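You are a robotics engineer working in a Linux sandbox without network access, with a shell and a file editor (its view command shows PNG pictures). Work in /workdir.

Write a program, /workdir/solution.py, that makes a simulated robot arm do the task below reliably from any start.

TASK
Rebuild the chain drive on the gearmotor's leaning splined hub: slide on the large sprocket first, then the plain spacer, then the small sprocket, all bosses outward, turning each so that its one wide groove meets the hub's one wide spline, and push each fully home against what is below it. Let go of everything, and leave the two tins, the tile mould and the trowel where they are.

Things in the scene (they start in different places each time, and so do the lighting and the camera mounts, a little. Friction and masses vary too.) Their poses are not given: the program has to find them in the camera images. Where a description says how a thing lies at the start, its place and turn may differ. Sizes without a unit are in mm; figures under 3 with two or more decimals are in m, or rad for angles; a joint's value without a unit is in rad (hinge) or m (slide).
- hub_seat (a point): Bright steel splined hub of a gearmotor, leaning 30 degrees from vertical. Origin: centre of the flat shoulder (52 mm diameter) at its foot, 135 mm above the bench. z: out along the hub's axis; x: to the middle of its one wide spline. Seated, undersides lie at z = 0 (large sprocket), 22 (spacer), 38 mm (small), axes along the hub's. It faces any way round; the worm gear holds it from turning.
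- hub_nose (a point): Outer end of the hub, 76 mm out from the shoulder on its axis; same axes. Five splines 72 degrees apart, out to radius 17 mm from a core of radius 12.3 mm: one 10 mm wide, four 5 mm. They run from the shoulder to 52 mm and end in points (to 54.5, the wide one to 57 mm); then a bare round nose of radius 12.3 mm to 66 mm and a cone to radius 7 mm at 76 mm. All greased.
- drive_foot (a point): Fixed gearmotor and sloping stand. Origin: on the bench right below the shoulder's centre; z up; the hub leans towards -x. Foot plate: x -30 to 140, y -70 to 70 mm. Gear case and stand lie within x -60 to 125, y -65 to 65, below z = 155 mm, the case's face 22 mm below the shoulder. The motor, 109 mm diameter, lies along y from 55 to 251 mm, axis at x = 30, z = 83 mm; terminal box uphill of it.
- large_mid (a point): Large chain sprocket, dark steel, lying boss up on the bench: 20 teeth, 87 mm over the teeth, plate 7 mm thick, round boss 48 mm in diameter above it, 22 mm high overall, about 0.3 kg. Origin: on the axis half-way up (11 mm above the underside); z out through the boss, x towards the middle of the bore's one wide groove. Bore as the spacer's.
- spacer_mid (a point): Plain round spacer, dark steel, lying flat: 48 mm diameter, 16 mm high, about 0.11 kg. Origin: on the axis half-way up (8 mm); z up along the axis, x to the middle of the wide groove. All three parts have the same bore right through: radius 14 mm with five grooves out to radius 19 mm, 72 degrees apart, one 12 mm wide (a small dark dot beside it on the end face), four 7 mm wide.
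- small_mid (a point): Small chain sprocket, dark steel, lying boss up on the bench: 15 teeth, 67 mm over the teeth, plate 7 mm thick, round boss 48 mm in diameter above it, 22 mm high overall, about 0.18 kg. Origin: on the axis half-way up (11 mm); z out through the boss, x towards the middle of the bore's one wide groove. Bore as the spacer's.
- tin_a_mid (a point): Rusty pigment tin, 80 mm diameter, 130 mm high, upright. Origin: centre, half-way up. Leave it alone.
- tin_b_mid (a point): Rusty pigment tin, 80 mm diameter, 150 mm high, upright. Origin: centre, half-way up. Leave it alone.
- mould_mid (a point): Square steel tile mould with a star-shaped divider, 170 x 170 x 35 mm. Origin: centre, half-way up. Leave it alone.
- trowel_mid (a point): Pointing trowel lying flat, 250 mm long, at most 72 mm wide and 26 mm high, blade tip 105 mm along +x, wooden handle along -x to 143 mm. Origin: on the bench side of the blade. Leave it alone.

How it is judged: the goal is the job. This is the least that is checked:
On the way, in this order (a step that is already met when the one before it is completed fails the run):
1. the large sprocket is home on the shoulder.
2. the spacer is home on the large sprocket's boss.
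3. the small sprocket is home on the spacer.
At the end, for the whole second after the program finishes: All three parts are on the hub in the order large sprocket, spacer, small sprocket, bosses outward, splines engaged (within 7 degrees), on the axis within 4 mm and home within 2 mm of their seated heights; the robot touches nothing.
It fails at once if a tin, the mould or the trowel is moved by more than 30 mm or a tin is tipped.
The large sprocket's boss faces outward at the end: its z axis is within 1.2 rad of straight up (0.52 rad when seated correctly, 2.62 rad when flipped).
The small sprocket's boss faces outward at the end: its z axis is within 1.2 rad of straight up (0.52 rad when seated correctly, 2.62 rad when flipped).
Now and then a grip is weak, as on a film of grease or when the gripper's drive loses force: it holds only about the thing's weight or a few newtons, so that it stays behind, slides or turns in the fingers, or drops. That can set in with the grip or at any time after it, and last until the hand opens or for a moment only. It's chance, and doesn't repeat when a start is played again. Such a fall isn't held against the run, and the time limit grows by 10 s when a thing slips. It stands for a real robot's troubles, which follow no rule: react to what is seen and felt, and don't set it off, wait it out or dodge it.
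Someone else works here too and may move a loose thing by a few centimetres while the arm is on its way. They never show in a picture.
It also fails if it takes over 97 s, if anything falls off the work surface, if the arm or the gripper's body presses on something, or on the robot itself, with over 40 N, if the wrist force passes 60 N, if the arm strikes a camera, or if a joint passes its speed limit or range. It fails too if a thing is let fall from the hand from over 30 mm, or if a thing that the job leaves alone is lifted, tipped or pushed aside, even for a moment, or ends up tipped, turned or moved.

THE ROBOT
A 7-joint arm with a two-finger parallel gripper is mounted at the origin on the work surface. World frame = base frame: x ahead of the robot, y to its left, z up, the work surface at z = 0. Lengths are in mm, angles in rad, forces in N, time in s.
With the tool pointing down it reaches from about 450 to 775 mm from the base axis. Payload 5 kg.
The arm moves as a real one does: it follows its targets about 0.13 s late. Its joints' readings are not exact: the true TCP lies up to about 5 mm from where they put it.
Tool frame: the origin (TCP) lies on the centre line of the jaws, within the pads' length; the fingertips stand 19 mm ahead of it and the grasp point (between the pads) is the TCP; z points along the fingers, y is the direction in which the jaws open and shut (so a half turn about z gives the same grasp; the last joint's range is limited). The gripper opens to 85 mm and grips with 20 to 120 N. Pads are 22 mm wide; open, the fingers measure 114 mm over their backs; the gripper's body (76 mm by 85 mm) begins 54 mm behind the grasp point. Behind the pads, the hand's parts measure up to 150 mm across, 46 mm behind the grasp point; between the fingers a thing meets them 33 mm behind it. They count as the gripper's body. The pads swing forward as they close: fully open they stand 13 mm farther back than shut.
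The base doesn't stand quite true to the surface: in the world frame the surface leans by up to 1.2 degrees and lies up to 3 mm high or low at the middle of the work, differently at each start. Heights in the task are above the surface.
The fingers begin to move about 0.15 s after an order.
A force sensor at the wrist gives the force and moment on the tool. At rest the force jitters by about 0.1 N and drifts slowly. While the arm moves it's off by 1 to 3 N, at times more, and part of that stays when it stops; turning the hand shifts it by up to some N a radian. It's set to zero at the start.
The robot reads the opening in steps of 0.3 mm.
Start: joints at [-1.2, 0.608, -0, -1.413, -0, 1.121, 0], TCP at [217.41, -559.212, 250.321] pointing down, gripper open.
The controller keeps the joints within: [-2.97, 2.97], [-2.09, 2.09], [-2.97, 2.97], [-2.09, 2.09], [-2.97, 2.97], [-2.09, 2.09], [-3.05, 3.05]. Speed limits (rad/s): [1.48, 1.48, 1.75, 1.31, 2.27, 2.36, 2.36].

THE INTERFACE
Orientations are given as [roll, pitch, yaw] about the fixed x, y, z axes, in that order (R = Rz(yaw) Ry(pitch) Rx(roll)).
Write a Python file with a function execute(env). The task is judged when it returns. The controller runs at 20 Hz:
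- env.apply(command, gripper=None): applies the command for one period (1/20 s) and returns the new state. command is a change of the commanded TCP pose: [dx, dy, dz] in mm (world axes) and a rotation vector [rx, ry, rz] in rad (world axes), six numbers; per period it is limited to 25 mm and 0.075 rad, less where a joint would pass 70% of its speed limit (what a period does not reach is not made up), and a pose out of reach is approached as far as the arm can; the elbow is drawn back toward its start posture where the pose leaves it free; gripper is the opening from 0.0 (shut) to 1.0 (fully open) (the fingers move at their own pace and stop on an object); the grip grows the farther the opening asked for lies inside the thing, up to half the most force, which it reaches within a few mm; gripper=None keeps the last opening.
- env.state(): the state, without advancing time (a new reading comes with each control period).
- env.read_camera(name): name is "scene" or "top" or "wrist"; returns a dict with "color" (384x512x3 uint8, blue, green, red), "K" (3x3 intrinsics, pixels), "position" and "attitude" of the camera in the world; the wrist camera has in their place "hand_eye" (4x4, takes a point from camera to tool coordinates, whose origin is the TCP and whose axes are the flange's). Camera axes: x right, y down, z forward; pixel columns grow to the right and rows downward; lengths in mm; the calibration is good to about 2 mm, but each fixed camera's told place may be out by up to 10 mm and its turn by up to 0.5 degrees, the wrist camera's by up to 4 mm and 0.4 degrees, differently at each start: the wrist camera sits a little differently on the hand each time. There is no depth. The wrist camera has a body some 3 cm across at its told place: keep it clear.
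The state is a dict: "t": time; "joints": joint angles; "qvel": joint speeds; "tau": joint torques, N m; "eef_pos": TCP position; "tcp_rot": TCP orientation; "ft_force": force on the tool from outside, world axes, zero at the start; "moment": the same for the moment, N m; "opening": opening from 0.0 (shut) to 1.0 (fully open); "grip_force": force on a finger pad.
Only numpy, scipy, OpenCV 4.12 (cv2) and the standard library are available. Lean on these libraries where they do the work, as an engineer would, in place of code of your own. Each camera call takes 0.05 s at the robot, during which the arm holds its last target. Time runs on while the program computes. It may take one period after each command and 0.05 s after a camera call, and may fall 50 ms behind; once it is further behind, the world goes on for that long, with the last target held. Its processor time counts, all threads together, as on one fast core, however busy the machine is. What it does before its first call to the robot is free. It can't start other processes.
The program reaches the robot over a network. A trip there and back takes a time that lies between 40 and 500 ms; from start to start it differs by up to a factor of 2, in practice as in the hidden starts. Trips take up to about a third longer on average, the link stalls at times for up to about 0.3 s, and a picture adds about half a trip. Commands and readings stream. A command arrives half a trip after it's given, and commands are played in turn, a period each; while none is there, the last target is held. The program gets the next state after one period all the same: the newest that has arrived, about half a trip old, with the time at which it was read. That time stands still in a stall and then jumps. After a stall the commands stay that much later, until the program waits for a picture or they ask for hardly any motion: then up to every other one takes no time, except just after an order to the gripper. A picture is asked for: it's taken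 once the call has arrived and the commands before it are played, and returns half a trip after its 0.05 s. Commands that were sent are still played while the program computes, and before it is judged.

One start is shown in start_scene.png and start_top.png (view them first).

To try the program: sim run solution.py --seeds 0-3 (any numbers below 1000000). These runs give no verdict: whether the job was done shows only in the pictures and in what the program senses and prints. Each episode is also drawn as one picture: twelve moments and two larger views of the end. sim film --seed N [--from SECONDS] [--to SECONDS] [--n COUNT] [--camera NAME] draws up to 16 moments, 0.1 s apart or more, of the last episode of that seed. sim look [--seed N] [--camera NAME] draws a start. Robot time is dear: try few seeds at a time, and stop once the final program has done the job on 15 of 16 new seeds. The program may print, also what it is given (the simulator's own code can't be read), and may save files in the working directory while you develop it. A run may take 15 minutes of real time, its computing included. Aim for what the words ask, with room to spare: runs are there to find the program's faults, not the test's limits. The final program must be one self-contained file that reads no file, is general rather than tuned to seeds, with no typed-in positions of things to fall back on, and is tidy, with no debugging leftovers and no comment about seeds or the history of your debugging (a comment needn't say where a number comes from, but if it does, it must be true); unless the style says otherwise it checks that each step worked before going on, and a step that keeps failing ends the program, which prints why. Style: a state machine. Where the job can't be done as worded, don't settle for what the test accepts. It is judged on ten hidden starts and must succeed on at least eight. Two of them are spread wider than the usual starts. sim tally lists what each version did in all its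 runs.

View /workdir/start_scene.png

View /workdir/start_top.png

```bash
cd /workdir; ls -la; sim --help; sim run --help; sim look --help; sim film --help; nproc; python3 -V
```

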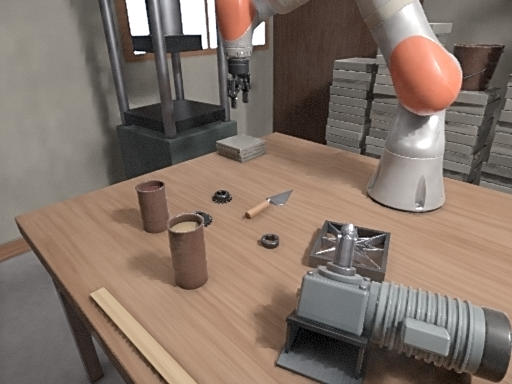

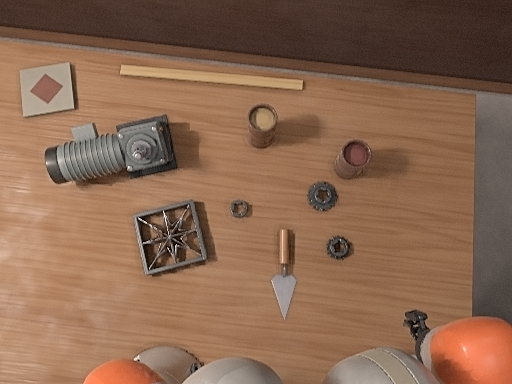

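```text
total 568
drwxr-xr-x  3 agent agent   4096 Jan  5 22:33 .
drwxr-xr-x 23 root  root    4096 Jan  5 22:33 ..
drwxr-xr-x  2 agent agent   4096 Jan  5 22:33 pics
-rw-r--r--  1 agent agent 287319 Jan  1  1970 start_scene.png
-rw-r--r--  1 agent agent 274655 Jan  1  1970 start_top.png
usage: sim [-h] {run,look,film,tally} ...

positional arguments:
  {run,look,film,tally}

options:
  -h, --help            show this help message and exit
usage: sim run [-h] [--seeds SEEDS] [--film] program

positional arguments:
  program

options:
  -h, --help     show this help message and exit
  --seeds SEEDS
  --film
usage: sim look [-h] [--seed SEED] [--camera CAMERA]

options:
  -h, --help       show this help message and exit
  --seed SEED
  --camera CAMERA
usage: sim film [-h] [--seed SEED] [--from START] [--to STOP] [--n N]
                [--camera CAMERA]

options:
  -h, --help       show this help message and exit
  --seed SEED
  --from START
  --to STOP
  --n N
  --camera CAMERA
4
Python 3.13.15
```

```bash
cd /workdir; for s in 1 2 3 4 5 6; do sim look --seed $s --camera top; done; sim look --seed 1 --camera wrist; sim look --seed 1; ls pics; sim tally; python3 -c "import cv2,scipy,numpy;print(cv2.__version__,scipy.__version__,numpy.__version__)"; pip list 2>/dev/null
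```

```text
picture: /workdir/pics/look_1.png
picture: /workdir/pics/look_2.png
picture: /workdir/pics/look_3.png
picture: /workdir/pics/look_4.png
picture: /workdir/pics/look_5.png
picture: /workdir/pics/look_6.png
picture: /workdir/pics/look_7.png
picture: /workdir/pics/look_8.png
look_1.png
look_2.png
look_3.png
look_4.png
look_5.png
look_6.png
look_7.png
look_8.png
no runs yet
4.12.0 1.16.1 2.3.5
```

```bash
cd /workdir; python3 -c "
import cv2,numpy as np
I=[cv2.imread(f'pics/look_{i}.png') for i in range(1,9)]
print([i.shape for i in I])
I.append(I[0]*0)
cv2.imwrite('m.png',np.vstack([np.hstack(I[i:i+3]) for i in (0,3,6)]))"
```

View /workdir/m.png

```text
[(384, 512, 3), (384, 512, 3), (384, 512, 3), (384, 512, 3), (384, 512, 3), (384, 512, 3), (384, 512, 3), (384, 512, 3)]
```

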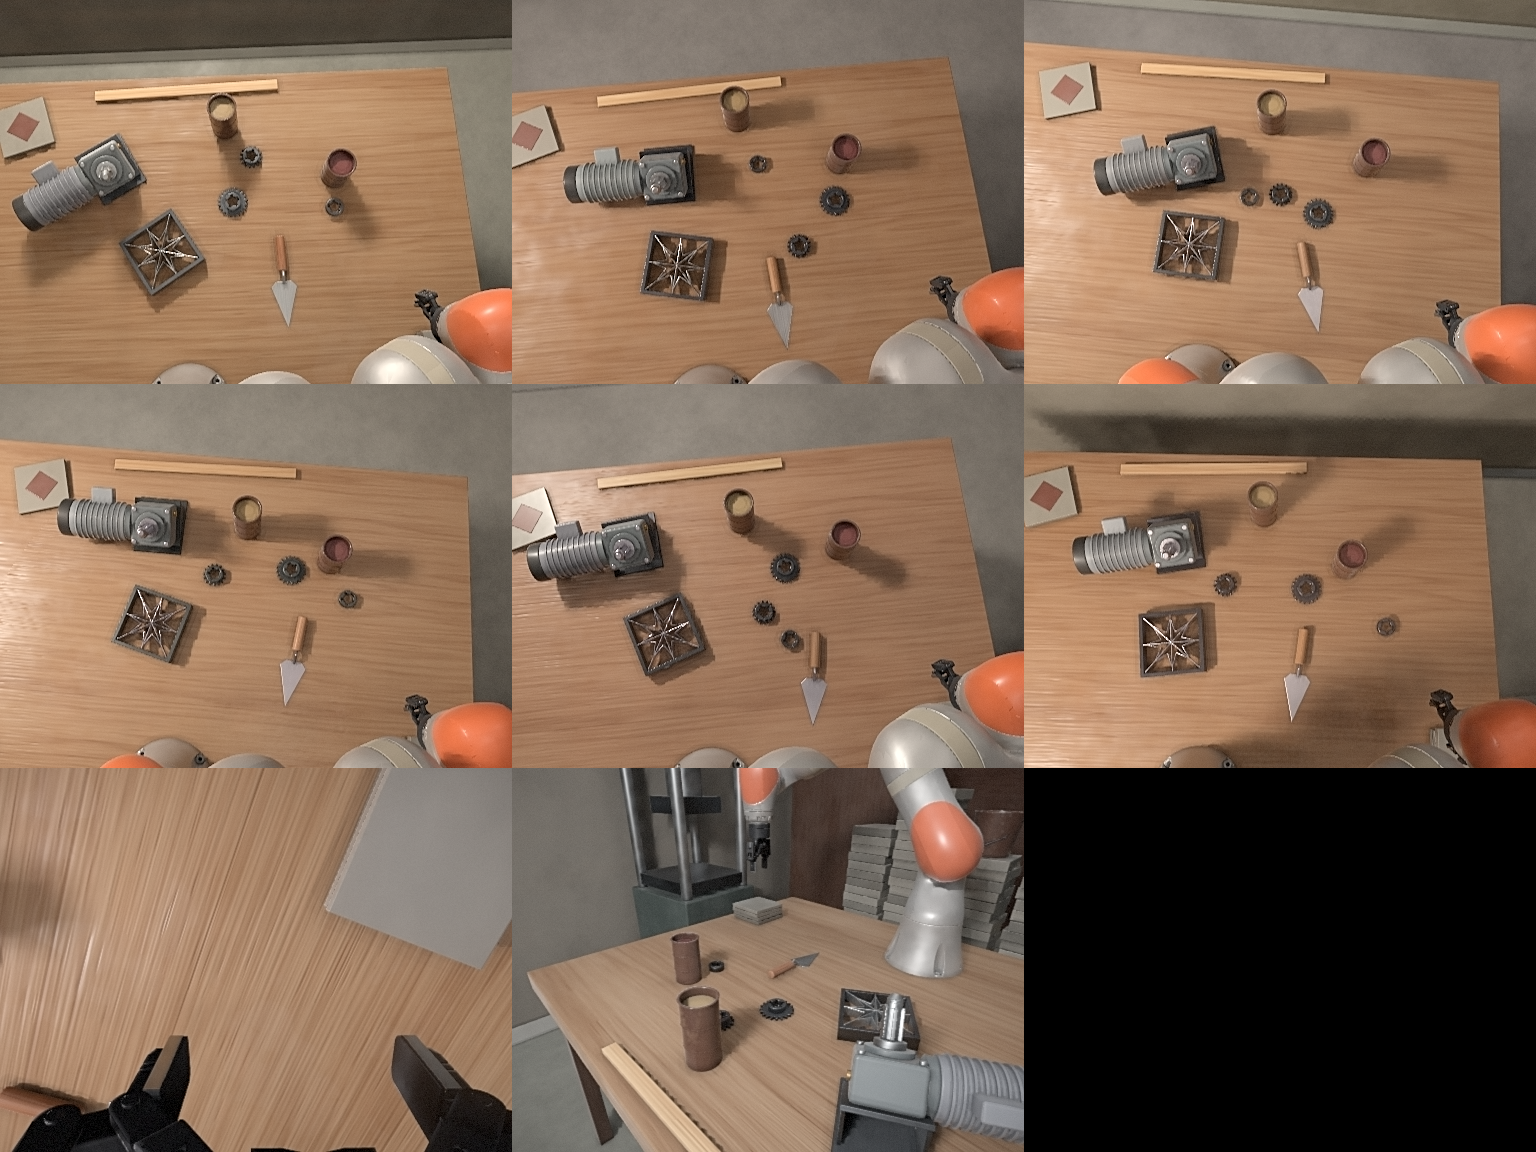

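```bash
cd /workdir; mkdir -p d; cat > p0.py <<'E'
import numpy as np, cv2, pickle, time, os
def execute(env):
    np.set_printoptions(precision=4,suppress=True)
    s=env.state(); print(s)
    out={}
    for n in ('top','scene','wrist'):
        c=env.read_camera(n); out[n]=c
        print(n,{k:v for k,v in c.items() if k!='color'}, env.state()['t'])
    for i in range(12):
        s=env.apply([0,0,5 if i<3 else 0,0,0,0]); print(s['t'],s['eef_pos'])
    print(os.getcwd(), [a for a in dir(env) if a[0]!='_'])
    pickle.dump(out,open('d/p0_%d.pkl'%int(time.time()*1000),'wb'))
E
sim run p0.py --seeds 1-2; ls d
```

```text
seed 1: ran (2.42 s)
  peaks (forces smoothed over 0.04 s; joint_speed as a share of its limit): {'wrist_N': 1.33, 'joint_speed': 0.07}
  printed:
    {'t': 0.0, 'joints': array([-1.2   ,  0.6078,  0.    , -1.4132,  0.    ,  1.1206, -0.    ]), 'qvel': array([-0.0031, -0.0001,  0.0039,  0.0033,  0.0024,  0.0026,  0.0017]), 'tau': array([  0.9414, -58.0838,  -0.0826,  23.9022,  -0.5981,   0.0025,
             0.006 ]), 'eef_pos': array([ 217.4107, -559.2083,  250.3178]), 'tcp_rot': array([-3.1416,  0.    , -1.2   ]), 'ft_force': array([0., 0., 0.]), 'moment': array([ 0.0039, -0.0089,  0.0026]), 'grip_force': 0.0, 'opening': 1.001592505854801}
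    top {'K': array([[464.2017,   0.    , 253.5247],
           [  0.    , 464.2017, 190.9027],
           [  0.    ,   0.    ,   1.    ]]), 'position': array([ 284.6229, -179.4755, 1296.6576]), 'attitude': array([-2.9231,  0.0108, -1.6089])} 0.1167
    scene {'K': array([[342.6259,   0.    , 257.6437],
           [  0.    , 342.6259, 189.5851],
           [  0.    ,   0.    ,   1.    ]]), 'position': array([1075.4326,  366.279 ,  481.7848]), 'attitude': array([-2.0165, -0.0192,  2.3676])} 0.275
    wrist {'K': array([[349.1128,   0.    , 259.3303],
           [  0.    , 349.1128, 198.7081],
           [  0.    ,   0.    ,   1.    ]]), 'hand_eye': array([[  -0.0004,   -0.9523,   -0.3051,   77.91  ],
           [   1.    ,   -0.0003,   -0.0005,  -15.3467],
           [   0.0004,   -0.3051,    0.9523, -124.6816],
           [   0.    ,    0.    ,    0.    ,    1.    ]])} 0.4333
    0.4667 [ 217.4141 -559.2118  250.3196]
    0.5333 [ 217.4056 -559.213   250.3268]
    0.5833 [ 217.3832 -559.1406  250.8863]
    0.6333 [ 217.3725 -559.0919  253.2243]
    0.675 [ 217.3794 -559.1206  256.2548]
    0.7333 [ 217.4246 -559.2407  260.8073]
    0.7833 [ 217.442  -559.322   263.2185]
    0.825 [ 217.4439 -559.3138  264.2488]
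    0.875 [ 217.4236 -559.2768  264.8367]
    0.9333 [ 217.4166 -559.2498  265.1324]
    0.9833 [ 217.4145 -559.2276  265.2266]
    1.0167 [ 217.4098 -559.2233  265.2634]
    /workdir ['IKError', 'apply', 'read_camera', 'state']
seed 2: ran (2.51 s)
  peaks (forces smoothed over 0.04 s; joint_speed as a share of its limit): {'wrist_N': 1.22, 'joint_speed': 0.07}
  printed:
    {'t': 0.0, 'joints': array([-1.2   ,  0.6078,  0.    , -1.4132, -0.    ,  1.1206,  0.    ]), 'qvel': array([ 0.0023,  0.0013,  0.0023, -0.0029,  0.0016,  0.0008,  0.0006]), 'tau': array([ -0.4659, -57.8602,  -0.7581,  23.9923,  -0.6645,  -0.0185,
            -0.0011]), 'eef_pos': array([ 217.4164, -559.2073,  250.3197]), 'tcp_rot': array([ 3.1416,  0.    , -1.2   ]), 'ft_force': array([0., 0., 0.]), 'moment': array([ 0.001 ,  0.0051, -0.0028]), 'grip_force': 0.0, 'opening': 1.001592505854801}
    top {'K': array([[464.2017,   0.    , 253.5247],
           [  0.    , 464.2017, 190.9027],
           [  0.    ,   0.    ,   1.    ]]), 'position': array([ 273.5341, -183.9114, 1300.7804]), 'attitude': array([-2.9056,  0.0125, -1.6644])} 0.225
    scene {'K': array([[342.6259,   0.    , 257.6437],
           [  0.    , 342.6259, 189.5851],
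           [  0.    ,   0.    ,   1.    ]]), 'position': array([1079.056 ,  388.1576,  524.6463]), 'attitude': array([-2.0478,  0.014 ,  2.3944])} 0.3667
    wrist {'K': array([[349.1128,   0.    , 259.3303],
           [  0.    , 349.1128, 198.7081],
           [  0.    ,   0.    ,   1.    ]]), 'hand_eye': array([[  -0.0004,   -0.9523,   -0.3051,   77.9138],
           [   1.    ,   -0.0003,   -0.0005,  -15.3399],
           [   0.0004,   -0.3051,    0.9523, -124.6802],
           [   0.    ,    0.    ,    0.    ,    1.    ]])} 0.525
    0.5667 [ 217.4146 -559.2129  250.3226]
    0.625 [ 217.4126 -559.2113  250.3378]
    0.6667 [ 217.393  -559.1441  250.8899]
    0.725 [ 217.3711 -559.1104  253.5063]
    0.775 [ 217.3808 -559.1411  257.102 ]
    0.825 [ 217.4246 -559.2411  260.8764]
    0.875 [ 217.4462 -559.3202  263.2504]
    0.925 [ 217.4401 -559.3064  264.3927]
    0.9833 [ 217.4307 -559.2616  264.9568]
    1.0333 [ 217.4182 -559.2357  265.1522]
    1.0667 [ 217.4233 -559.2273  265.2209]
    1.125 [ 217.4155 -559.2222  265.2843]
    /workdir ['IKError', 'apply', 'read_camera', 'state']
seed 1 drawn, picture: /workdir/pics/film_2_1.png
seed 2 drawn, picture: /workdir/pics/film_2_2.png
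2 run
p0_1799188495602.pkl
p0_1799188495619.pkl
```

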